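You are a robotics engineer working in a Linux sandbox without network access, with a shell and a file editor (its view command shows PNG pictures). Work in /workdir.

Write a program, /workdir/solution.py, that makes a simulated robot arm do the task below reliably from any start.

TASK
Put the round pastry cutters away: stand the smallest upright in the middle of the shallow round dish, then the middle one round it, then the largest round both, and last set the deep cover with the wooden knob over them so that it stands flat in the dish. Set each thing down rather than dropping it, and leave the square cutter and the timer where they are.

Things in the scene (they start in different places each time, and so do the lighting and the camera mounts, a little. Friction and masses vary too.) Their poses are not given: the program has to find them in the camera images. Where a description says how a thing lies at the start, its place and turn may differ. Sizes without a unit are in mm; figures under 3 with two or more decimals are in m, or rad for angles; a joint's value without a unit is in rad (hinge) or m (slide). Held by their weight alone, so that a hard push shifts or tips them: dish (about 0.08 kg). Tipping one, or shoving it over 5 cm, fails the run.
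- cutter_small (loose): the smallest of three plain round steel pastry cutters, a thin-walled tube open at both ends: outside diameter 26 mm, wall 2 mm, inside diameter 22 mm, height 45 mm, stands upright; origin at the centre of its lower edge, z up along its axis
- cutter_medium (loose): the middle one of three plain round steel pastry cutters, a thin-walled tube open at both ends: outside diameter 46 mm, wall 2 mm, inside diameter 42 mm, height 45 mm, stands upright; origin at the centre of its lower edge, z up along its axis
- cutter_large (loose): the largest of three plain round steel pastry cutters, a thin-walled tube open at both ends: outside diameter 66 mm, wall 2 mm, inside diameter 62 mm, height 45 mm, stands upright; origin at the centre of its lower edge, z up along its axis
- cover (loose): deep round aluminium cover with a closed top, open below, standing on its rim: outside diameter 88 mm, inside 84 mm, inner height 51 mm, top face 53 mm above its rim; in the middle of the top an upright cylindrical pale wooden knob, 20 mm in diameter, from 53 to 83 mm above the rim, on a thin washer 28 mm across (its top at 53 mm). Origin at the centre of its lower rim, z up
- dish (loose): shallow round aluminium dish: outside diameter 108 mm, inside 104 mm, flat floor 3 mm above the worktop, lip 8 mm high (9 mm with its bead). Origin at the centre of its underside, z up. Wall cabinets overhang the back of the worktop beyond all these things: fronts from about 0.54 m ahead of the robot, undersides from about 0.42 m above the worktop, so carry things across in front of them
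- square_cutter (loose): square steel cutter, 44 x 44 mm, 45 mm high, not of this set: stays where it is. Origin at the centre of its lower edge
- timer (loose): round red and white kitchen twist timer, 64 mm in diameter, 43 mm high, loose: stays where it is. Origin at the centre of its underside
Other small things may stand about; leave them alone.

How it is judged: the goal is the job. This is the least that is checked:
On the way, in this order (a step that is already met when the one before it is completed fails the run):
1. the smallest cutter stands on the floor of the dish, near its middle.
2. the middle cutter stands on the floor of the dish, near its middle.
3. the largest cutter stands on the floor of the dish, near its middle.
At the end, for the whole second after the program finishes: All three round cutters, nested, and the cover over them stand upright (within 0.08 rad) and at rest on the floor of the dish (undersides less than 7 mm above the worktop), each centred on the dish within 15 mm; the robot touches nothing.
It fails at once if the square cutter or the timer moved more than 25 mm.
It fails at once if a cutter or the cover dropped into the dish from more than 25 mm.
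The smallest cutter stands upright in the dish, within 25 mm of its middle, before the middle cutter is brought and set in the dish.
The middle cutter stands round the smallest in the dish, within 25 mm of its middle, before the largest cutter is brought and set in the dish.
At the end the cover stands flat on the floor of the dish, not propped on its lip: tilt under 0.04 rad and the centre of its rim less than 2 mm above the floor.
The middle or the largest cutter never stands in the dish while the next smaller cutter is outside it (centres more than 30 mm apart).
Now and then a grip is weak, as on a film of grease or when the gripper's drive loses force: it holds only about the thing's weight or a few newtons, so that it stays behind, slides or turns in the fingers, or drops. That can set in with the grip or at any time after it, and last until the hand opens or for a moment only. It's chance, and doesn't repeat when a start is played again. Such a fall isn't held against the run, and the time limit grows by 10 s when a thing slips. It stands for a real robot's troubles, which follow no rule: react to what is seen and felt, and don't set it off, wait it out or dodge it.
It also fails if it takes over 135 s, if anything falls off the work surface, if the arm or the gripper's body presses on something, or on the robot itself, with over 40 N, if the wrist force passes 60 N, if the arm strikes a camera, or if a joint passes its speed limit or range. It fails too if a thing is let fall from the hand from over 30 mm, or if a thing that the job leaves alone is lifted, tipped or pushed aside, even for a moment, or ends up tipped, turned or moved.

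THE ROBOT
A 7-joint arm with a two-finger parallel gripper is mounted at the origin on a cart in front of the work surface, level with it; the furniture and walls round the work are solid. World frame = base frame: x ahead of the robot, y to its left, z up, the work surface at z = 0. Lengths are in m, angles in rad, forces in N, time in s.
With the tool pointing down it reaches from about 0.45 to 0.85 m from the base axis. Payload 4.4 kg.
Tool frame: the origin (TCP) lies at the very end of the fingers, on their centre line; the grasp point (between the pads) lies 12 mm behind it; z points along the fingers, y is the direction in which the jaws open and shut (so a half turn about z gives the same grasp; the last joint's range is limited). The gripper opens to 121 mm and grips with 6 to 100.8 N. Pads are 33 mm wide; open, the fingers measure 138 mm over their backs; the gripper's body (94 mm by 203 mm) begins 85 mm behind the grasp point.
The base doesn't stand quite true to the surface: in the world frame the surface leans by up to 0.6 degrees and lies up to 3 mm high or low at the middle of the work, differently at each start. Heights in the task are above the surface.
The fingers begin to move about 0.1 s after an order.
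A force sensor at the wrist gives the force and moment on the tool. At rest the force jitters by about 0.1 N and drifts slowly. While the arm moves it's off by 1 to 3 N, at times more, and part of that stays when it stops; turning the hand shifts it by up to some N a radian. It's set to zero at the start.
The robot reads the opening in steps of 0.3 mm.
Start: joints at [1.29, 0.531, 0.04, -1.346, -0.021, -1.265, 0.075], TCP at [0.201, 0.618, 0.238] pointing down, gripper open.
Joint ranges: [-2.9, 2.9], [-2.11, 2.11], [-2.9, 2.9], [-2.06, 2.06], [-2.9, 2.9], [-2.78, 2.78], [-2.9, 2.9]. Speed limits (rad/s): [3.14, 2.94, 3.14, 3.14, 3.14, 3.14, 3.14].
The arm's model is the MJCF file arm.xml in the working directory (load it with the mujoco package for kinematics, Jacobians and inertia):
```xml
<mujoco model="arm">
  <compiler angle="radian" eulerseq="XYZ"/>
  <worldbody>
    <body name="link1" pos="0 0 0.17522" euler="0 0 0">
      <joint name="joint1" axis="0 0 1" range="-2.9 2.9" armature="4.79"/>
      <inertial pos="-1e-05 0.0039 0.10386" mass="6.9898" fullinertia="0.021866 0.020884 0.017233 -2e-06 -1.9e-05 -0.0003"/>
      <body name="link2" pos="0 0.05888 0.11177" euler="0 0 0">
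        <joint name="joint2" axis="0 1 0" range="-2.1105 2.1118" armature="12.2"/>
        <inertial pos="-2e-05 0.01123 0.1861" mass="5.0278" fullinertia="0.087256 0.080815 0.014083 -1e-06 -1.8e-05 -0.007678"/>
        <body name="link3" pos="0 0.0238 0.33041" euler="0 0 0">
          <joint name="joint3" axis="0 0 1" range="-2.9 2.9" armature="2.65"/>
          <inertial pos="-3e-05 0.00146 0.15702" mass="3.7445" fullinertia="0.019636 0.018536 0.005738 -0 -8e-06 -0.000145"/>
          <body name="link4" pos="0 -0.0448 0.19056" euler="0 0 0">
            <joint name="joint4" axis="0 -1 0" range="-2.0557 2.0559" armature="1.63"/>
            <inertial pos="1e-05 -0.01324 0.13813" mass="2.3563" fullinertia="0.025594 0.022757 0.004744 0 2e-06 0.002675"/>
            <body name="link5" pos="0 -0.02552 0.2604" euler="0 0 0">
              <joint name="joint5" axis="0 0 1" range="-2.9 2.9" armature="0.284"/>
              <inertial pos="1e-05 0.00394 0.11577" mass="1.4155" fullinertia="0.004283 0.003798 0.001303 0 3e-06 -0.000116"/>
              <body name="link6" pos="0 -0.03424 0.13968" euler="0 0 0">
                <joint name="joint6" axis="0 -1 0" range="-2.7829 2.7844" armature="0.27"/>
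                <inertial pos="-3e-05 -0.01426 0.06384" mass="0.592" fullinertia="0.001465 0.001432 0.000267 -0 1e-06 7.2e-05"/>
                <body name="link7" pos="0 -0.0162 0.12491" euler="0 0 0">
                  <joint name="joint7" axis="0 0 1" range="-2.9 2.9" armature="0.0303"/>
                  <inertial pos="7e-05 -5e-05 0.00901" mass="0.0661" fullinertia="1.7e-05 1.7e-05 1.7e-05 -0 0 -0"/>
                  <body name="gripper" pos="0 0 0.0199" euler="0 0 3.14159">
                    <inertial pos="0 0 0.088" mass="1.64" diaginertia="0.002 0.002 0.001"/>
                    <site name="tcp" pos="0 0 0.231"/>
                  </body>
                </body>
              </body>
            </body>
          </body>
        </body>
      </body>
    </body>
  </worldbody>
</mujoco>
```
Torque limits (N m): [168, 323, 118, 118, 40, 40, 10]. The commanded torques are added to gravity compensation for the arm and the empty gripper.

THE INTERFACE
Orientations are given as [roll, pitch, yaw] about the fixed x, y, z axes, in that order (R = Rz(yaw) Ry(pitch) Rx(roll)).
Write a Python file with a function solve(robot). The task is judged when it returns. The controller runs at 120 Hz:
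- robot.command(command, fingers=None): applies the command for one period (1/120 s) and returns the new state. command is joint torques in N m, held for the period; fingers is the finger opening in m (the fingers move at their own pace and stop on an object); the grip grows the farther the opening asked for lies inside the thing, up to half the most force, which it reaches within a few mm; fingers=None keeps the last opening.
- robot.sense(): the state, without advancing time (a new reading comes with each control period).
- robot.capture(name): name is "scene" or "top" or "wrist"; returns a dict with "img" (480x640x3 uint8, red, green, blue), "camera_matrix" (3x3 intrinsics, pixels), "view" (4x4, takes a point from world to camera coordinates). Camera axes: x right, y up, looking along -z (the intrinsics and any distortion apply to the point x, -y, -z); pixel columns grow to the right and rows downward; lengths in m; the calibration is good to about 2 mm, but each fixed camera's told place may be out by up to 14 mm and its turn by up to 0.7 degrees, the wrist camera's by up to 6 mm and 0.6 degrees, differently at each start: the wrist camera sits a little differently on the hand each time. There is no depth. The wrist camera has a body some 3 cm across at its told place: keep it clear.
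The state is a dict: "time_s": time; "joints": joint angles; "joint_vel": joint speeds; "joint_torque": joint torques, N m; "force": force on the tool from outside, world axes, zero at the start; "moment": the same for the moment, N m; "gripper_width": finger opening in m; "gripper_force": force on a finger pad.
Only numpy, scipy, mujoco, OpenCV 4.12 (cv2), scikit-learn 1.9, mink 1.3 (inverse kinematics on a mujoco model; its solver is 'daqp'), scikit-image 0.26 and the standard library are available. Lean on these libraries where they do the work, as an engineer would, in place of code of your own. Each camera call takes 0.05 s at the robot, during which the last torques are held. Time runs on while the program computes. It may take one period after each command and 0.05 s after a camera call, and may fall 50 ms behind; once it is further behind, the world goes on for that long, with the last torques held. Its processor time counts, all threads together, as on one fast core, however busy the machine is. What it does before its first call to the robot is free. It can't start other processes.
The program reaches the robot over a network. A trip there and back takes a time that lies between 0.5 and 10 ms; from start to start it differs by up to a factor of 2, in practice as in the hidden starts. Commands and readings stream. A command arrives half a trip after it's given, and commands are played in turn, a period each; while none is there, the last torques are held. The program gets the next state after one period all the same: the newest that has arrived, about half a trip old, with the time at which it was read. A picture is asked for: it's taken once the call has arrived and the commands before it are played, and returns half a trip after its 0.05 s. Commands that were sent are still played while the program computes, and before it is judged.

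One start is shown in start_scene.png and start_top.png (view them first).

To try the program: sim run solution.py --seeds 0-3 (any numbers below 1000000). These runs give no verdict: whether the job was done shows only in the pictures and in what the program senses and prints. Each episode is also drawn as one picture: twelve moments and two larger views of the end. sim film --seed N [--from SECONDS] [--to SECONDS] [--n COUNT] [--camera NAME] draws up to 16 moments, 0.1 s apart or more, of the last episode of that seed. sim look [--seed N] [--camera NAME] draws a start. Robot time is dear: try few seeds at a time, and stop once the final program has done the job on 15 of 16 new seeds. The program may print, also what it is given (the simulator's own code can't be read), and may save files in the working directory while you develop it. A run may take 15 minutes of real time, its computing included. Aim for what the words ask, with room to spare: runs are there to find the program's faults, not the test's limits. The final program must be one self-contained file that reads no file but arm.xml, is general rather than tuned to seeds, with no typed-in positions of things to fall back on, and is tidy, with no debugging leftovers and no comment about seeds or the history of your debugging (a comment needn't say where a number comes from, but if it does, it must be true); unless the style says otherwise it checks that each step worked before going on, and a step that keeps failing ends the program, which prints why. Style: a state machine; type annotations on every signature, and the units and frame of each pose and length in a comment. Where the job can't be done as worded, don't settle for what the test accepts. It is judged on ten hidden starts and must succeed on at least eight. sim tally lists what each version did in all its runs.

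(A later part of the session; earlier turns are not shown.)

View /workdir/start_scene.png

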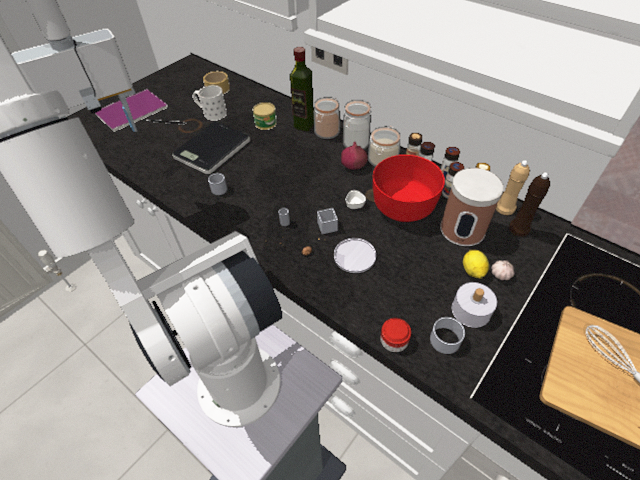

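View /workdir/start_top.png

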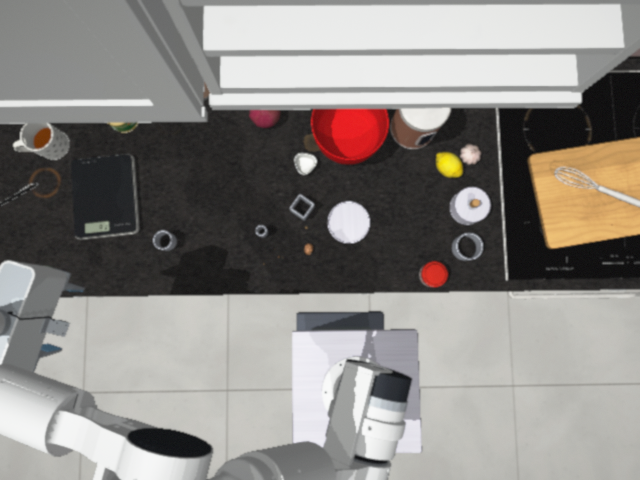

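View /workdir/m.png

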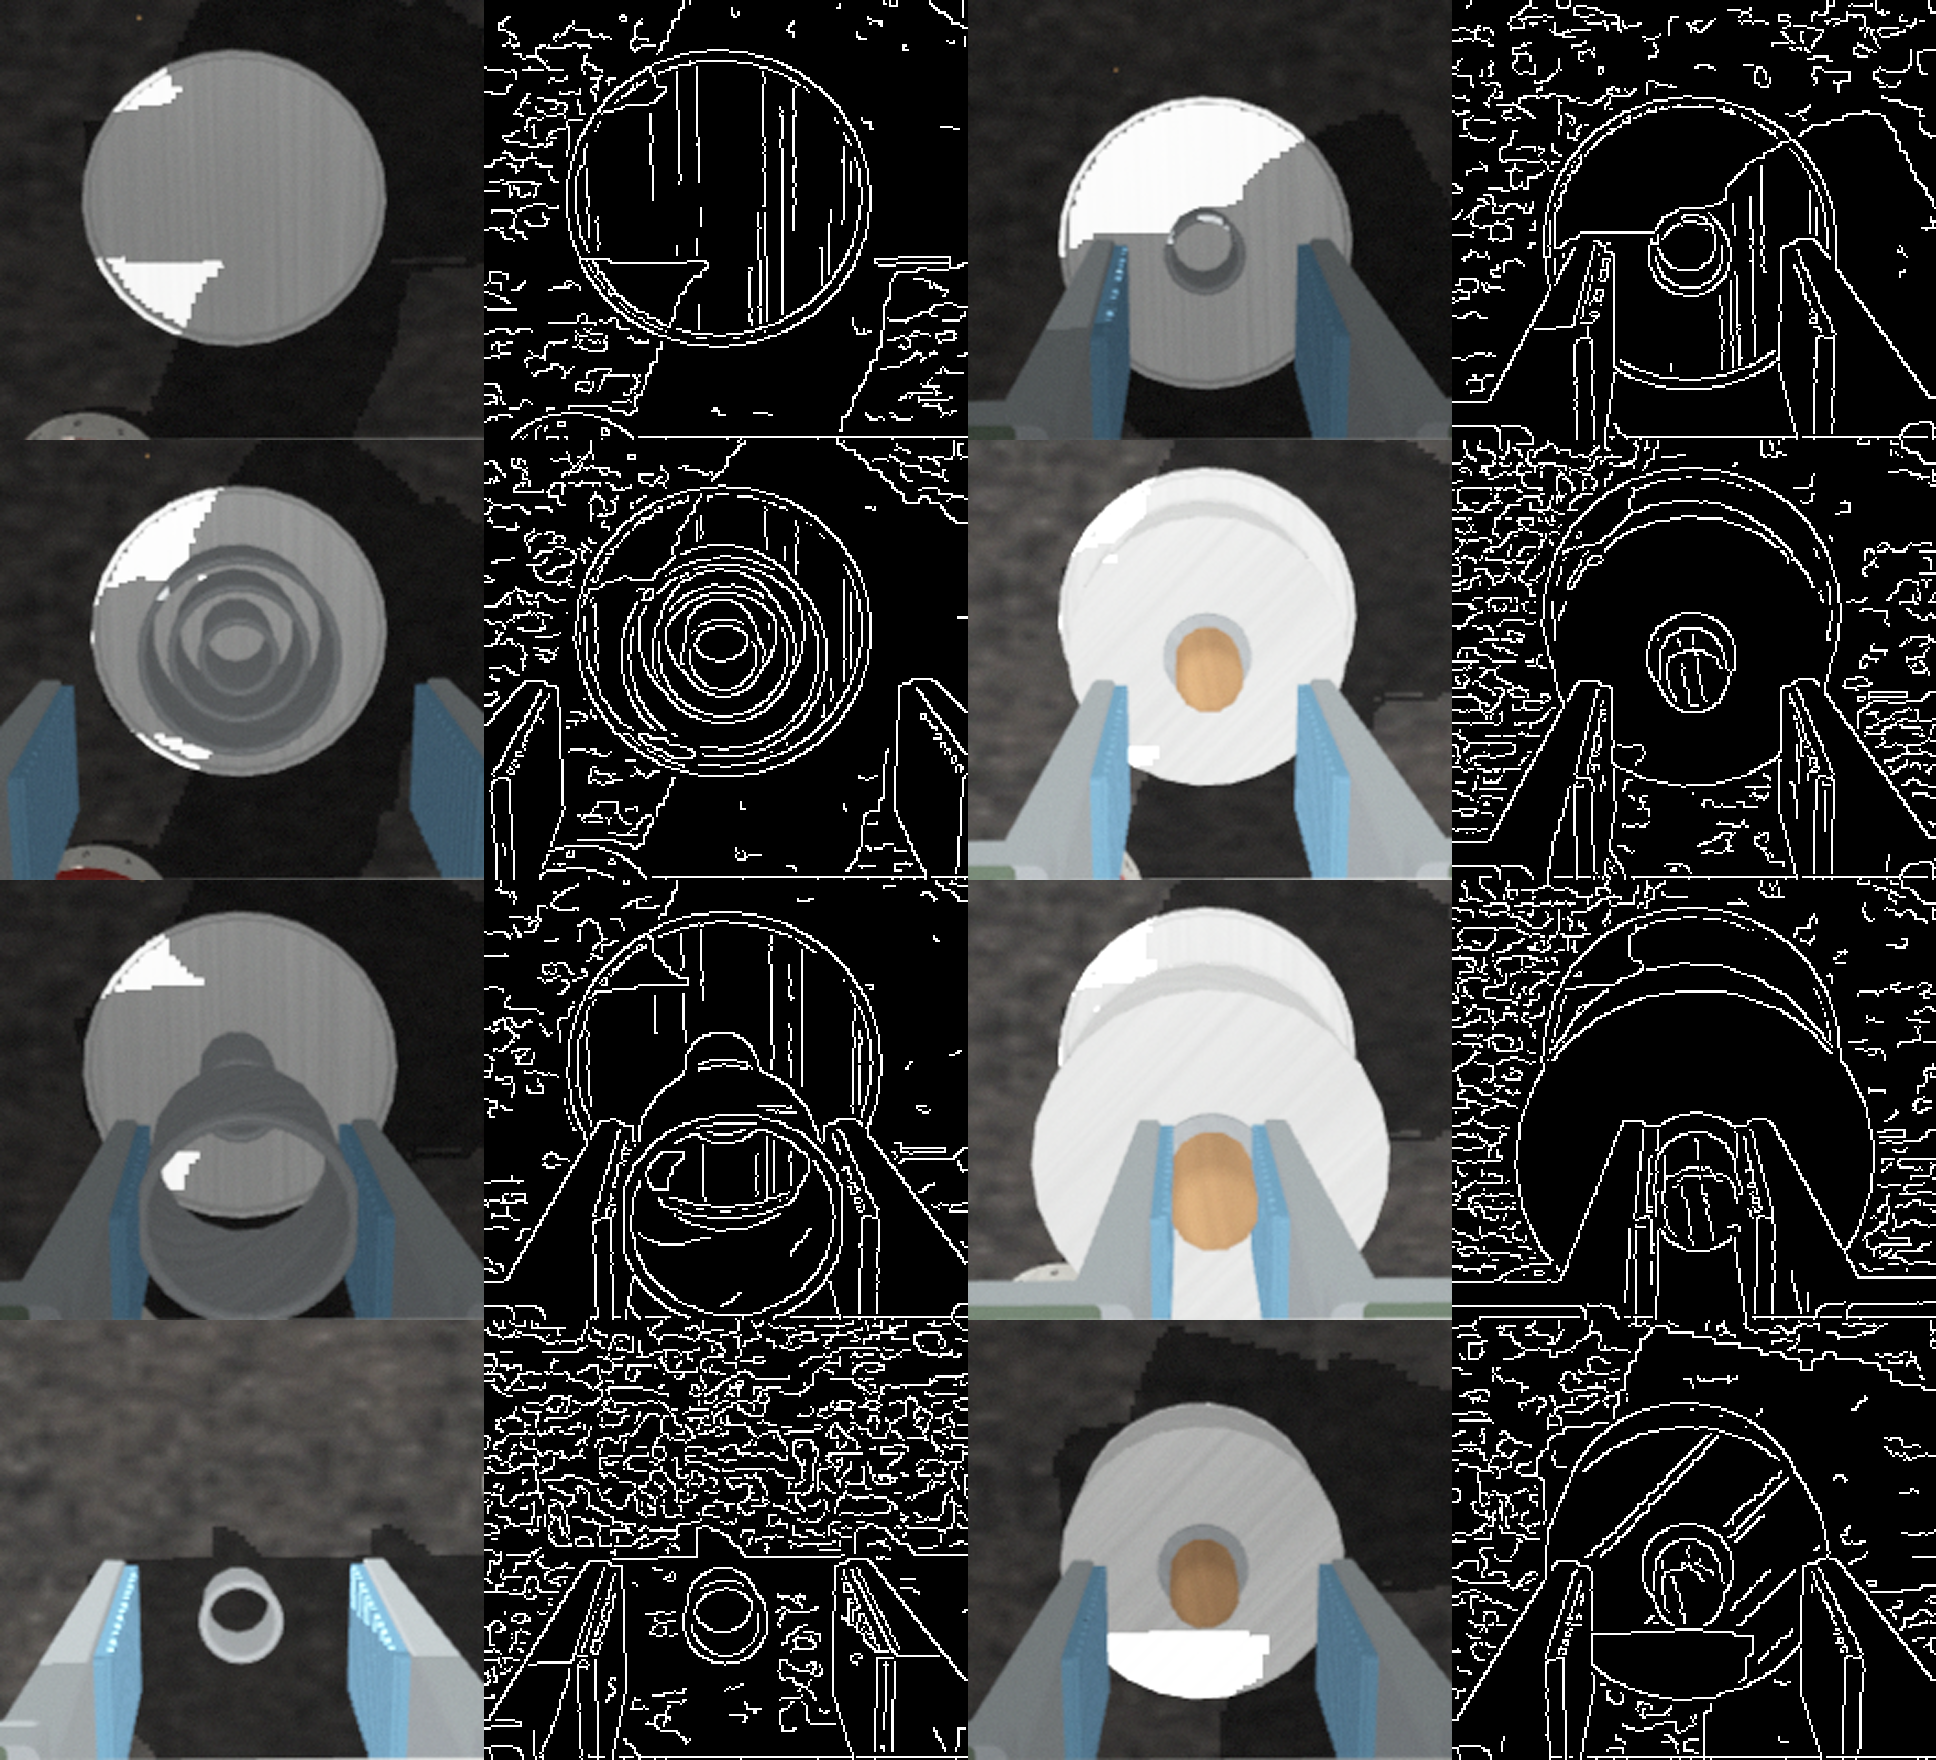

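```bash
cd /workdir; cat > k1.py <<'E'
import numpy as np,p1,mujoco,pickle,glob,cv2
class R:
    def sense(s):return {'joints':np.array([0,.5,0,-1.7,0,-.9,0.])}
A=p1.Arm(R())
def geo(q):
    A.fk(q);mujoco.mj_comPos(A.m,A.d);ax=-A.d.xaxis[5];o=A.d.xpos[6]
    return o,ax
for z in[.016,.11]:
  print('z',z)
  for x in[.34,.38,.40,.42,.44,.46,.48]:
    l=''
    for y in[.45,.3,.2,.1,0,-.1,-.2,-.3]:
        if np.hypot(x,y)<.39:l+='|'+' '*20;continue
        p=np.array([x,y,z,0,0]);A.cfg.update(np.array([np.arctan2(y,x),.5,0,-1.7,0,-.9,0.]))
        for i in range(10):q=A.ik(p,p1.swivel(p))
        o,ax=geo(q);cap=o+.095*ax
        l+='|%5.2f %5.2f %.3f   '%(q[3],q[6],max(cap[0],o[0]-.03*ax[0])+.037*np.sqrt(1-ax[0]**2))
    print(x,l)
log,caps=pickle.load(open(sorted(glob.glob('data/p1_*'))[-1],'rb'))
out=[]
for c in [c for c in caps if c['tag']=='arm' and c['name']=='top'][1:]:
    o,ax=geo(c['st']['joints']);im=cv2.resize(c['img'][:,:,::-1],None,fx=2,fy=2);n=np.cross(ax,[0,0,1])
    for a in(-.04,.095):
        for b in(-.037,.037):cv2.circle(im,tuple(((p1.proj(c,o+a*ax+b*n)+.5)*2).astype(int).tolist()),3,(0,255,0),-1)
    u,v=(p1.proj(c,o)*2).astype(int);out.append(im[v-150:v+150,u-150:u+150])
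cv2.imwrite('m.png',np.hstack(out))
E
python k1.py
```

View /workdir/m.png

```text
z 0.016
0.34 |-1.82  0.99 0.372   |-1.96  0.22 0.379   |-2.04 -0.39 0.416   |                    |                    |                    |-2.04 -1.45 0.455   |-1.96 -1.23 0.457   
0.38 |-1.75  0.93 0.413   |-1.95  0.43 0.419   |-1.98 -0.23 0.441   |-2.04 -0.67 0.478   |                    |-2.04 -1.18 0.497   |-1.98 -1.19 0.497   |-1.95 -0.90 0.490   
0.4 |-1.71  0.91 0.434   |-1.94  0.53 0.439   |-1.96 -0.10 0.448   |-2.00 -0.58 0.492   |-2.03 -0.90 0.510   |-2.00 -1.07 0.515   |-1.96 -1.03 0.514   |-1.94 -0.76 0.503   
0.42 |-1.67  0.88 0.454   |-1.93  0.60 0.458   |-1.95  0.04 0.458   |-1.98 -0.46 0.502   |-1.99 -0.78 0.524   |-1.98 -0.93 0.531   |-1.95 -0.85 0.528   |-1.93 -0.64 0.516   
0.44 |-1.63  0.86 0.475   |-1.90  0.64 0.478   |-1.95  0.18 0.479   |-1.96 -0.30 0.509   |-1.97 -0.62 0.535   |-1.96 -0.75 0.543   |-1.95 -0.67 0.538   |-1.90 -0.55 0.530   
0.46 |-1.59  0.83 0.495   |-1.86  0.65 0.498   |-1.94  0.31 0.499   |-1.95 -0.14 0.512   |-1.96 -0.45 0.542   |-1.95 -0.57 0.551   |-1.94 -0.51 0.547   |-1.86 -0.51 0.546   
0.48 |-1.54  0.81 0.515   |-1.82  0.63 0.518   |-1.92  0.39 0.519   |-1.94  0.02 0.517   |-1.95 -0.27 0.545   |-1.94 -0.39 0.557   |-1.92 -0.39 0.557   |-1.82 -0.49 0.565   
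z 0.11
0.34 |-1.75  0.99 0.372   |-1.97  0.62 0.378   |-2.02  0.13 0.378   |                    |                    |                    |-2.02 -0.94 0.452   |-1.97 -0.82 0.447   
0.38 |-1.68  0.93 0.413   |-1.94  0.68 0.417   |-1.98  0.27 0.419   |-2.02 -0.16 0.434   |                    |-2.02 -0.67 0.478   |-1.98 -0.70 0.480   |-1.94 -0.66 0.477   
0.4 |-1.64  0.91 0.434   |-1.91  0.69 0.437   |-1.97  0.33 0.439   |-2.00 -0.06 0.444   |-2.01 -0.38 0.475   |-2.00 -0.55 0.490   |-1.97 -0.59 0.493   |-1.91 -0.59 0.493   
0.42 |-1.61  0.88 0.454   |-1.88  0.69 0.457   |-1.96  0.39 0.459   |-1.98  0.03 0.457   |-1.99 -0.27 0.485   |-1.98 -0.44 0.501   |-1.96 -0.50 0.506   |-1.88 -0.55 0.510   
0.44 |-1.56  0.86 0.475   |-1.84  0.67 0.478   |-1.94  0.44 0.479   |-1.97  0.11 0.478   |-1.98 -0.16 0.495   |-1.97 -0.33 0.512   |-1.94 -0.42 0.519   |-1.84 -0.53 0.528   
0.46 |-1.52  0.83 0.495   |-1.79  0.65 0.498   |-1.91  0.46 0.499   |-1.95  0.18 0.499   |-1.96 -0.07 0.505   |-1.95 -0.25 0.523   |-1.91 -0.36 0.533   |-1.79 -0.51 0.546   
0.48 |-1.48  0.81 0.515   |-1.75  0.63 0.518   |-1.87  0.47 0.519   |-1.93  0.23 0.519   |-1.94 -0.00 0.517   |-1.93 -0.18 0.536   |-1.87 -0.32 0.550   |-1.75 -0.49 0.565
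```

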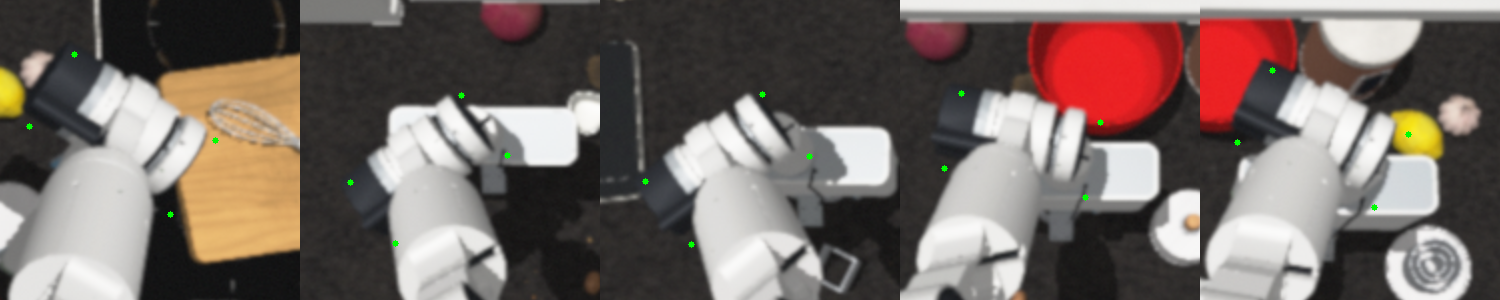

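```bash
cd /workdir; cat > solution.py <<'E'
"""Nest three round pastry cutters in their dish and put the cover over them.

The top camera finds the things roughly. The wrist camera measures each one by
fitting its known outline to the picture's edges: where it stands, how it sits
in the fingers, and where it ends up. The wrist force sensor ends each descent.

Lengths are in m, angles in rad, forces in N and times in s. Points and
directions are in the world frame (the robot's base frame) unless a comment
names another.

A "hand pose" is [x, y, z, yaw, tilt]: the TCP in the world frame (m), the
heading of the tool's x axis, which is the camera's side (rad), and the lean of
the fingertips towards that heading (rad). The jaw axis is always level.
"""
from __future__ import annotations

from collections import deque
from dataclasses import dataclass
from enum import Enum, auto
from typing import Any, Callable

import cv2
import mink
import mujoco
import numpy as np
from scipy.optimize import differential_evolution
from scipy.spatial import cKDTree
from scipy.spatial.transform import Rotation

Array = np.ndarray

PERIOD = 1 / 120  # s
UP = np.array([0.0, 0.0, 1.0])


# ----------------------------------------------------------------- the things


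@dataclass(frozen=True)
class Thing:
    """A round thing. Its own frame has z up along its axis from its underside."""

    name: str
    tubes: tuple[tuple[float, float, float, float], ...]  # outer radius, bore radius, bottom, top; m, own frame
    grip_width: float = 0.0  # m, between the pads
    grip_height: float = 0.0  # m, of the TCP, own frame

    @property
    def radius(self) -> float:
        """Outer radius of the body, m."""
        return self.tubes[0][0]

    @property
    def height(self) -> float:
        """Height of the body, without a knob, m."""
        return self.tubes[0][3]


SMALL = Thing("smallest cutter", ((0.013, 0.011, 0.0, 0.045),), 0.026, 0.016)
MEDIUM = Thing("middle cutter", ((0.023, 0.021, 0.0, 0.045),), 0.046, 0.016)
LARGE = Thing("largest cutter", ((0.033, 0.031, 0.0, 0.045),), 0.066, 0.016)
COVER = Thing("cover", ((0.044, 0.0, 0.0, 0.053), (0.010, 0.0, 0.053, 0.083), (0.014, 0.0, 0.053, 0.053)), 0.020, 0.057)
DISH = Thing("dish", ((0.054, 0.0, 0.0, 0.008),))
ORDER = (SMALL, MEDIUM, LARGE, COVER)
DISH_FLOOR = 0.003  # m above the dish's underside
KNOB_TOP = 0.083  # m above the cover's rim


@dataclass(frozen=True)
class Sighting:
    """A thing's pose as fitted to a wrist picture."""

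    origin: Array  # m, world: the centre of its underside
    axis: Array  # unit vector, world
    score: float  # share of its visible outline that lies on edges of the picture

    @property
    def lean(self) -> float:
        """Angle between its axis and the vertical, rad."""
        return float(np.arccos(np.clip(self.axis[2], -1, 1)))


class Failure(Exception):
    """The job can't go on; the message says why."""


# -------------------------------------------------------------------- the arm

WRIST_TO_TCP = 0.376  # m, from joint 6 along the tool axis
SHOULDER = np.array([0.0, 0.0, 0.287])  # m, world
WRIST_MIN_RADIUS = 0.42  # m from the base axis: the elbow's range ends a little nearer
WRIST_MAX_X = 0.47  # m, world: keeps the wrist's housing clear of the wall cabinets
FULL_OPEN = 0.121  # m


def hand_rotation(pose: Array) -> Array:
    """Rotation from the tool frame to the world for a hand pose."""
    return Rotation.from_euler("xyz", [np.pi, -pose[4], pose[3]]).as_matrix()


def wrist_point(pose: Array) -> Array:
    """Where joint 6 meets the tool axis (m, world), for one hand pose or rows of them."""
    yaw, tilt = pose[..., 3], pose[..., 4]
    along = np.stack([np.cos(yaw) * np.sin(tilt), np.sin(yaw) * np.sin(tilt), -np.cos(tilt)], axis=-1)
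    return pose[..., :3] - WRIST_TO_TCP * along


def elbow_swivel(pose: Array) -> float:
    """Joint 3 (rad) for a hand pose: swinging the elbow out lets the wrist come nearer the shoulder."""
    nearness = np.clip((0.56 - np.linalg.norm(wrist_point(pose) - SHOULDER)) / 0.17, 0, 1)
    return float(-nearness**2 * (3 - 2 * nearness))


def hand_path(start: Array, goal: Array) -> Callable[[float], Array]:
    """Hand pose as a function of progress 0..1: a line, bowed in x as far as the wrist needs."""
    share = np.linspace(0, 1, 41)
    wrist = wrist_point(start + np.outer(share, goal - start))
    radius = min(WRIST_MIN_RADIUS, *np.hypot(wrist[[0, -1], 0], wrist[[0, -1], 1]))
    furthest = max(WRIST_MAX_X, *wrist[[0, -1], 0])
    x, y, arch = wrist[1:-1, 0], wrist[1:-1, 1], (4 * share * (1 - share))[1:-1]
    least = np.max((np.sqrt(np.maximum(radius**2 - y**2, 0)) - x) / arch)
    most = np.min((furthest - x) / arch)
    bow = np.array([max(least, min(0.0, most)), 0, 0, 0, 0])
    return lambda s: start + s * (goal - start) + 4 * s * (1 - s) * bow


class Arm:
    """Torque control of the arm along hand poses, and the gripper."""

    STIFFNESS, DAMPING, INTEGRAL = 500.0, 36.0, 1500.0  # per unit inertia: 1/s^2, 1/s, 1/s^3
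    FRICTION = np.array([1.8, 2.5, 1.4, 1.1, 0.32, 0.38, 0.09])  # N m, about 70 % of that measured

    def __init__(self, robot: Any) -> None:
        self.model = mujoco.MjModel.from_xml_path("arm.xml")
        self.model.opt.gravity[:] = 0  # the robot compensates for gravity itself
        self.model.opt.disableflags |= mujoco.mjtDisableBit.mjDSBL_LIMIT
        self.data = mujoco.MjData(self.model)
        self.ik = mink.Configuration(self.model)
        self.hand_task = mink.FrameTask("tcp", "site", 1.0, 1.0)
        self.elbow_task = mink.PostureTask(self.model, np.array([0, 0, 0.3, 0, 0, 0, 0]))
        self.limits = [mink.ConfigurationLimit(self.model, min_distance_from_limits=0.025)]
        self.robot = robot
        self.state = robot.sense()
        self.fingers = FULL_OPEN  # m, the opening asked for
        position, rotation = self.tool()
        self.pose = np.array([*position, np.arctan2(rotation[1, 0], rotation[0, 0]), 0.0])  # hand pose asked for
        self.swivel = float(self.state["joints"][2])  # rad
        self.ik.update(self.state["joints"])
        self.joints = self._solve_ik()  # rad
        self.speeds = np.zeros(7)  # rad/s
        self.integral = np.zeros(7)  # rad/s^2
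        self.upward = deque([0.0], maxlen=36)  # N, the latest readings of the force along world z

    def tool(self) -> tuple[Array, Array]:
        """Measured TCP position (m, world) and rotation from the tool frame to the world."""
        self.data.qpos[:] = self.state["joints"]
        mujoco.mj_kinematics(self.model, self.data)
        return self.data.site_xpos[0].copy(), self.data.site_xmat[0].reshape(3, 3).copy()

    def _solve_ik(self) -> Array:
        """Joint angles (rad) for the hand pose and swivel asked for."""
        rotation = mink.SO3.from_matrix(hand_rotation(self.pose))
        self.hand_task.set_target(mink.SE3.from_rotation_and_translation(rotation, self.pose[:3]))
        self.elbow_task.set_target(np.array([0, 0, self.swivel, 0, 0, 0, 0]))
        for _ in range(2):
            step = mink.solve_ik(self.ik, [self.hand_task, self.elbow_task], 1.0, "daqp", 1e-8, limits=self.limits)
            self.ik.integrate_inplace(step, 1.0)
        return self.ik.q.copy()

    def _track(self, joints: Array) -> None:
        """One period of computed-torque control towards the joint angles (rad)."""
        speeds = (joints - self.joints) / PERIOD
        error = self.joints - self.state["joints"]
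        self.integral += self.INTEGRAL * error * PERIOD
        self.data.qpos[:], self.data.qvel[:] = joints, speeds
        self.data.qacc[:] = (np.clip((speeds - self.speeds) / PERIOD, -10, 10) + self.STIFFNESS * error
                             + self.DAMPING * (self.speeds - self.state["joint_vel"]) + self.integral)
        mujoco.mj_inverse(self.model, self.data)
        self.joints, self.speeds = joints, speeds
        self._send(self.data.qfrc_inverse + self.FRICTION * np.tanh(speeds / 0.02))

    def _send(self, torques: Array) -> None:
        """Apply the torques (N m) for one period."""
        self.state = self.robot.command(torques, self.fingers)
        self.upward.append(float(self.state["force"][2]))

    def _go(self, pose: Array, swivel: float) -> None:
        """One period towards a hand pose with joint 3 at swivel (rad)."""
        self.pose, self.swivel = pose, swivel
        self._track(self._solve_ik())

    def hold(self, seconds: float) -> None:
        """Stay at the hand pose."""
        for _ in range(round(seconds / PERIOD)):
            self._track(self.joints)

    def move(self, goal: Array, speed: float = 0.45, abort: Callable[[], bool] | None = None) -> bool:
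        """Go smoothly to a hand pose at up to speed (m/s). Brakes and returns False if abort() turns true."""
        start, path = self.pose, hand_path(self.pose, goal)
        distance = max(np.linalg.norm(goal[:3] - start[:3]), np.linalg.norm(wrist_point(goal) - wrist_point(start)))
        duration = max(0.4, 1.875 * distance / speed, np.sqrt(5.8 * distance / 0.8), 1.25 * abs(goal[3] - start[3]))
        swivel_error = self.swivel - elbow_swivel(start)
        phase, rate, braking = 0.0, 1.0, False
        while phase < 1 and rate > 0:
            phase = min(1.0, phase + rate * PERIOD / duration)
            progress = phase**3 * (10 - 15 * phase + 6 * phase**2)
            pose = path(progress)
            self._go(pose, elbow_swivel(pose) + (1 - progress) * swivel_error)
            braking = braking or (abort is not None and abort())
            rate -= braking * PERIOD / 0.25
        return not braking

    def move_to_height(self, z: float, speed: float = 0.45, abort: Callable[[], bool] | None = None) -> bool:
        """Move the TCP straight up or down to z (m, world)."""
        return self.move(np.array([*self.pose[:2], z, *self.pose[3:]]), speed, abort)

    def descend(self, slow_z: float, end_z: float, abort: Callable[[], bool] | None = None) -> bool:
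        """Lower the TCP to end_z, creeping below slow_z (m, world). True if it met something first."""
        speed = 0.0  # m/s
        while self.pose[2] > end_z and not (abort is not None and abort()):
            allowed = min(0.05, np.sqrt(0.012**2 + 0.4 * max(0.0, self.pose[2] - slow_z)))
            speed = min(allowed, speed + 0.2 * PERIOD)
            pose = self.pose - np.array([0, 0, speed * PERIOD, 0, 0])
            self._go(pose, elbow_swivel(pose))
            history = list(self.upward)
            if np.mean(history[-2:]) - np.median(history[:-6]) > 4.5:
                self.hold(0.1)
                return True
        self.hold(0.1)
        return False

    def set_fingers(self, opening: float) -> None:
        """Ask for an opening (m) and wait until the fingers have got there or stopped."""
        travel = abs(opening - self.state["gripper_width"])
        self.fingers = opening
        self.hold(0.3 + travel / 0.15)

    def capture(self, camera: str) -> dict[str, Array]:
        """Come to rest and take a picture. Joint friction holds the arm while the picture is worked on."""
        self.hold(0.2)
        self.integral[:] = 0
        self._send(np.zeros(7))
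        return self.robot.capture(camera)


# ----------------------------------------------------------------- the cameras


def project(shot: dict[str, Array], points: Array) -> Array:
    """Pixels (column, row) of points (m, world) in a picture."""
    seen = (points @ shot["view"][:3, :3].T + shot["view"][:3, 3]) * [1, -1, -1] @ shot["camera_matrix"].T
    return seen[..., :2] / seen[..., 2:]


class Overview:
    """The top picture, resampled on a level grid over the front of the worktop."""

    CELL = 0.002  # m
    SEARCHED = ((0.25, 0.64), (-0.44, 0.58))  # m, world: x and y ranges

    def __init__(self, shot: dict[str, Array]) -> None:
        self.shot = shot
        axes = [np.arange(low - 0.06, high + 0.06, self.CELL) for low, high in self.SEARCHED]
        self.grid = np.stack(np.meshgrid(*axes, indexing="ij"), axis=-1)  # m, world x and y

    def _plan_view(self, z: float) -> Array:
        """Colours on the grid at height z (m, world)."""
        pixels = project(self.shot, np.dstack([self.grid, np.full(self.grid.shape[:2], z)]))
        return cv2.remap(self.shot["img"], pixels.astype(np.float32), None, cv2.INTER_CUBIC)

    def find(self, thing: Thing) -> tuple[Array, float]:
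        """Likeliest place (m, world x and y) of the upright thing, and the contrast of its rim there."""
        light = np.log(self._plan_view(thing.height).min(axis=2).astype(np.float32) + 20)

        def around(radius: float) -> Array:
            """For each cell, the brightness at 16 points of a circle of the radius (m) about it."""
            steps = radius / self.CELL * np.exp(1j * np.arange(16) * np.pi / 8)
            return np.array([cv2.warpAffine(light, np.array([[1, 0, s.real], [0, 1, s.imag]]), light.shape[::-1],
                                            borderMode=cv2.BORDER_REPLICATE) for s in steps])

        if thing.tubes[0][1]:
            contrast = around(thing.radius - 0.001) - (around(thing.radius - 0.007) + around(thing.radius + 0.005)) / 2
        else:
            contrast = around(thing.radius - 0.005) - around(thing.radius + 0.005)
        low, high = np.transpose(self.SEARCHED)
        inside = ((self.grid > low) & (self.grid < high)).all(axis=2)
        score = (contrast.mean(axis=0) - contrast.std(axis=0))[inside]
        return self.grid[inside][score.argmax()], float(score.max())

    def occupied(self) -> Array:
        """Points (m, world x and y) where something other than the dark worktop shows."""
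        light = self._plan_view(0.03).max(axis=2)
        return self.grid[(light > 1.5 * np.median(light) + 10) & (self.grid[..., 0] > self.SEARCHED[0][0] + 0.02)]


class CloseUp:
    """A wrist picture, prepared for fitting the outlines of things to its edges."""

    DIRECTIONS = 16  # bins of the direction in which an edge gets brighter
    GRID_STEP = np.array([0.0016, 0.0016, 0.004, 0.08, 0.08])  # m, m, m, rad, rad

    def __init__(self, shot: dict[str, Array], tool: tuple[Array, Array], opening: float, offset: Array) -> None:
        """tool is as from Arm.tool; opening is the fingers' (m); offset corrects the camera's place (m, tool frame)."""
        self.tcp, self.tool_rotation = tool
        self.opening = opening
        self.intrinsics = shot["camera_matrix"]
        self.to_camera = np.diag([1.0, -1.0, -1.0]) @ shot["view"][:3, :3]
        self.eye = np.linalg.inv(shot["view"])[:3, 3] + self.tool_rotation @ offset  # m, world
        self.edge_distance = self._edge_distances(shot["img"])

    def _edge_distances(self, image: Array) -> Array:
        """Per direction bin, each pixel's distance to the nearest edge of about that direction."""
        grey = cv2.GaussianBlur(image.astype(np.float32).mean(axis=2), (0, 0), 0.8)
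        dx, dy = cv2.Sobel(grey, -1, 1, 0) / 8, cv2.Sobel(grey, -1, 0, 1) / 8  # grey levels per pixel
        edges = cv2.Canny((64 * dx).astype(np.int16), (64 * dy).astype(np.int16), 80, 130, L2gradient=True) > 0
        worktop = np.percentile(grey[:340], 45)
        edges &= (cv2.dilate(grey, np.ones((3, 3))) > 1.4 * worktop) | (np.hypot(dx, dy) > 7)
        direction = np.arctan2(dy[edges], dx[edges])
        distances = []
        for middle in np.arange(self.DIRECTIONS) * 2 * np.pi / self.DIRECTIONS:
            free = np.ones(grey.shape, np.uint8)
            free[edges] = np.cos(direction - middle) < np.cos(0.4)
            distances.append(cv2.distanceTransform(free, cv2.DIST_L2, 3))
        return np.array(distances)

    def _outline(self, thing: Thing, origins: Array, axes: Array, count: int) -> tuple[Array, Array, Array]:
        """Outline samples for rows of poses: points and arcs (m, world), and whether the thing itself shows them."""
        eye = self.eye - origins
        eye_z = np.sum(eye * axes, axis=1, keepdims=True)  # m, own frame, whose x points to the camera's side
        side = eye - eye_z * axes
        eye_x = np.linalg.norm(side, axis=1, keepdims=True) + 1e-9
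        frames = np.stack([side / eye_x, np.cross(axes, side / eye_x), axes], axis=1)
        angle = (np.arange(count) + 0.5) * 2 * np.pi / count
        cos, sin, zero = np.cos(angle), np.sin(angle), np.zeros(count)
        points, arcs, shown = [], [], []
        for outer, bore, bottom, top in thing.tubes:
            for z, other, face_shows in ((top, bottom, eye_z > top), (bottom, top, eye_z < bottom)):
                for radius in (outer, bore) if bore else (outer,):
                    if radius == outer:
                        shows = eye_x * cos > radius
                    else:
                        share = (other - z) / (eye_z - z)
                        at_other_end = np.hypot(radius * cos + share * (eye_x - radius * cos), radius * sin * (1 - share))
                        shows = (share > 0) & (share < 1) & (at_other_end < bore)
                    points.append(np.stack([radius * cos, radius * sin, zero + z], axis=1))
                    arcs.append(np.stack([-sin, cos, zero], axis=1) * 2 * np.pi * radius / count)
                    shown.append(shows | face_shows)
        return origins[:, None] + np.vstack(points) @ frames, np.vstack(arcs) @ frames, np.hstack(shown)

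    def _behind_hand(self, points: Array) -> Array:
        """Whether the fingers or the gripper's body hide points (m, world)."""
        eye = (self.eye - self.tcp) @ self.tool_rotation  # m, tool frame
        local = (points - self.tcp) @ self.tool_rotation
        at_tips = eye + (local - eye) * (eye[2] / (eye[2] - local[..., 2:]))  # sight lines at the fingertips' plane
        back, out = 0.019 - at_tips[..., 0], np.abs(at_tips[..., 1]) - self.opening / 2
        beyond_pad = np.abs(local[..., 1]) > self.opening / 2 + 0.002
        return (back > 0.053) | (beyond_pad & (back > 0) & (out > -0.001) & (out < 0.010 + 0.8 * back))

    def _match(self, thing: Thing, origins: Array, axes: Array, count: int, blur: float) -> Array:
        """For rows of poses, the share of the visible outline within about blur (pixels) of an edge."""
        points, arcs, shown = self._outline(thing, origins, axes, count)
        matrix = (self.intrinsics @ self.to_camera).T
        seen, along = (points - self.eye) @ matrix, arcs @ matrix
        pixel = seen[..., :2] / seen[..., 2:]
        tangent = (along[..., :2] - pixel * along[..., 2:]) / seen[..., 2:]
        _, rows, columns = self.edge_distance.shape
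        u, v = np.clip(pixel[..., 0], 0, columns - 1.01), np.clip(pixel[..., 1], 0, rows - 1.01)
        shown &= (u == pixel[..., 0]) & (v == pixel[..., 1]) & ~self._behind_hand(points)
        inward = np.rint(np.arctan2(-tangent[..., 0], tangent[..., 1]) * self.DIRECTIONS / (2 * np.pi)).astype(int)
        column, row = u.astype(int), v.astype(int)
        a, b, table = u - column, v - row, self.edge_distance.ravel()
        distance = np.inf
        for turn in (0,) if thing is DISH else (0, self.DIRECTIONS // 2):  # the dish always outshines the worktop
            i = ((inward + turn) % self.DIRECTIONS * rows + row) * columns + column
            distance = np.minimum(distance, (table[i] * (1 - a) + table[i + 1] * a) * (1 - b)
                                  + (table[i + columns] * (1 - a) + table[i + columns + 1] * a) * b)
        length = np.hypot(tangent[..., 0], tangent[..., 1]) * shown
        return np.sum(length * np.exp(-0.5 * (distance / blur) ** 2), axis=1) / (length.sum(axis=1) + 10)

    def fit(self, thing: Thing, origin: Array, span: Array, frame: Array = np.eye(3)) -> Sighting:
        """Best pose of the thing near origin (m, world) with its axis near the frame's z.

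        frame is a rotation to the world; span is how far to search either way along the
        frame's x, y, z (m) and in lean towards its x and y (rad), about the thing's middle.
        """
        middle = origin + thing.height / 2 * frame[:, 2]

        def poses(shifts: Array) -> tuple[Array, Array]:
            """Origins (m, world) and axes for rows of shifts within span."""
            axes = Rotation.from_rotvec(shifts[:, [4, 3, 3]] * [-1, 1, 0]).apply(UP) @ frame.T
            return middle + shifts[:, :3] @ frame.T - thing.height / 2 * axes, axes

        ticks = [np.arange(-(reach // step), reach // step + 1) * step for reach, step in zip(span, self.GRID_STEP)]
        grid = np.stack(np.meshgrid(*ticks), axis=-1).reshape(-1, 5)
        rough = np.concatenate([self._match(thing, *poses(part), 16, 2.0)
                                for part in np.array_split(grid, len(grid) // 400 + 1)])
        rng = np.random.default_rng(0)
        starts = np.resize(grid[np.argsort(-rough)[:12]], (48, 5))
        starts[12:] += rng.uniform(-0.6, 0.6, (36, 5)) * self.GRID_STEP
        best = differential_evolution(lambda shifts: -self._match(thing, *poses(shifts.T), 40, 1.2),
                                      np.stack([-span, span], axis=1), init=starts, maxiter=20, tol=0.002,
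                                      mutation=(0.3, 0.8), recombination=0.9, polish=False, vectorized=True,
                                      updating="deferred", rng=rng)
        origins, axes = poses(best.x[None])
        return Sighting(origins[0], axes[0], -float(best.fun))
E
cat > a4.py <<'E'
import pickle,glob,time,numpy as np,cv2
from solution import *
np.set_printoptions(precision=1,suppress=True)
log,caps=pickle.load(open(sorted(glob.glob('data/p1_*'))[-1],'rb'))
W=[c for c in caps if c['name']=='wrist']
def cu(c,off=np.zeros(3)):return CloseUp(c,(c['T'][:3,3],c['T'][:3,:3]),c['st']['gripper_width'],off)
A=[];b=[]
for c in W[:3]:
    s=cu(c).fit(DISH,np.array([.41,-.25,0]),np.array([.03,.03,.012,0,0]));print(s.origin*1e3,s.score)
    A.append(np.c_[np.eye(2),-c['T'][:2,:2]]);b.append(s.origin[:2])
x=np.linalg.lstsq(np.vstack(A),np.hstack(b))[0];print(x*1e3,(np.vstack(A)@x-np.hstack(b))*1e3);off=np.r_[x[2:],0]
out=[]
for c in W[3:]:
    k=int(c['tag'][-1]);th=ORDER[k];t=time.time();C=cu(c,off);t1=time.time();p=c['T'][:3,3]
    if c['tag'][:-1] in('hover','after'):
        s=C.fit(th,np.r_[p[:2]+.007,0],np.array([.03,.03,.012,0,0]));msg=str(s.origin*1e3)
    else:
        s=C.fit(th,p-[0,0,.012+(.016 if k<3 else .061)],np.array([.014,.003,.02,.6,0]));msg=str((s.origin-p)*1e3)+' lean %.3f'%s.axis[0]
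    t2=time.time()
    if c['tag'][:-1] in('after','over'):
        d=C.fit(DISH,np.r_[x[:2],0],np.array([.012,.012,.008,0,0]));msg+=' dish %s %.2f'%(d.origin*1e3,d.score)
    print(c['tag'],'%.2f'%s.score,msg,'t %.2f %.2f'%(t1-t,t2-t1))
    P,_,sh=C._outline(th,s.origin[None],s.axis[None],40);sh&=~C._behind_hand(P);u=(P[sh]-C.eye)@(C.intrinsics@C.to_camera).T;u=u[:,:2]/u[:,2:]
    im=cv2.resize(c['img'][170:370,220:440,::-1],None,fx=2,fy=2)
    for q in u:cv2.circle(im,(int((q[0]-220+.5)*2),int((q[1]-170+.5)*2)),1,(0,0,255),-1)
    if c['tag'][:-1] in('hover','after','over','down'):out.append(im)
cv2.imwrite('m.png',np.vstack([np.hstack(out[i:i+4]) for i in range(0,16,4)]))
E
python a4.py
```

View /workdir/m.png

```text
[ 397.5 -265.6    1.6] 0.9372494680820821
[ 400.9 -264.     2.2] 0.9475467207645292
[ 397.5 -268.6    1.1] 0.9558652032512931
[ 400.2 -267.     2.7    1.4] [-0. -0.  0. -0.  0.  0.]
hover0 0.85 [542.9 233.2   1.4] t 0.17 0.15
pre0 0.82 [  3.2  -1.6 -12.3] lean 0.002 t 0.14 0.14
grip0 0.82 [  3.1  -1.1 -13.4] lean 0.005 t 0.14 0.13
lift0 0.83 [  2.9  -1.1 -13.8] lean 0.004 t 0.18 0.14
over0 0.86 [  3.   -1.1 -13.7] lean 0.003 dish [ 399.9 -267.1    1. ] 0.95 t 0.17 0.13
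near0 0.86 [  3.   -1.2 -13.7] lean 0.004 t 0.14 0.14
down0 0.86 [  2.9  -1.2 -13.7] lean 0.005 t 0.15 0.14
open0 0.87 [  3.1  -1.7 -12. ] lean 0.007 t 0.14 0.14
after0 0.80 [ 400.6 -266.4    6.5] dish [ 400.  -266.9    1. ] 0.95 t 0.14 0.14
hover1 0.85 [423.7 311.5   2.3] t 0.14 0.14
pre1 0.84 [  3.6  -2.4 -13.4] lean 0.006 t 0.22 0.13
grip1 0.87 [  3.5  -1.3 -14.1] lean 0.005 t 0.14 0.12
lift1 0.86 [  3.4  -1.4 -14.3] lean 0.007 t 0.13 0.12
over1 0.84 [  3.4  -1.2 -13.6] lean 0.012 dish [ 400.2 -267.2    1. ] 0.90 t 0.16 0.13
near1 0.84 [  3.6  -1.2 -13.6] lean 0.010 t 0.15 0.14
down1 0.81 [  3.3  -1.2 -13.7] lean 0.015 t 0.14 0.13
open1 0.81 [  3.5  -1.2 -13.2] lean 0.013 t 0.16 0.14
after1 0.80 [ 400.9 -266.5    2.3] dish [ 400.2 -267.     1.7] 0.93 t 0.16 0.15
hover2 0.88 [492.   64.1   0.6] t 0.15 0.15
pre2 0.82 [  3.3  -1.5 -13.9] lean 0.005 t 0.13 0.13
grip2 0.84 [  2.8  -1.2 -14.6] lean 0.005 t 0.16 0.13
lift2 0.83 [  2.9  -1.2 -14.7] lean 0.008 t 0.16 0.15
over2 0.81 [  2.8  -1.2 -14.7] lean 0.006 dish [ 400.  -267.1    1.2] 0.94 t 0.13 0.14
near2 0.85 [  2.7  -1.1 -14.6] lean 0.013 t 0.15 0.16
down2 0.81 [  2.4  -1.1 -16. ] lean 0.012 t 0.14 0.18
open2 0.79 [  2.4  -1.2 -16.3] lean 0.014 t 0.17 0.18
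after2 0.84 [ 399.9 -266.5    2.5] dish [ 400.1 -266.9    1.8] 0.96 t 0.15 0.15
hover3 0.81 [ 451.8 -101.1    0.6] t 0.14 0.26
pre3 0.77 [  2.8  -2.4 -59.5] lean -0.014 t 0.15 0.28
grip3 0.67 [-12.1  -0.8 -55.4] lean 0.270 t 0.21 0.25
lift3 0.71 [  2.6  -0.7 -60.7] lean -0.016 t 0.15 0.25
over3 0.72 [  1.3  -0.7 -61.3] lean 0.007 dish [ 400.3 -266.7    0.9] 0.70 t 0.14 0.18
near3 0.72 [  1.1  -1.  -61.7] lean 0.011 t 0.14 0.24
down3 0.67 [  1.2  -0.6 -60.3] lean 0.011 t 0.14 0.26
open3 0.73 [  1.1  -0.9 -61.5] lean 0.013 t 0.21 0.24
after3 0.78 [ 398.4 -266.5    0.9] dish [ 400.4 -267.     1.6] 0.79 t 0.14 0.25
```

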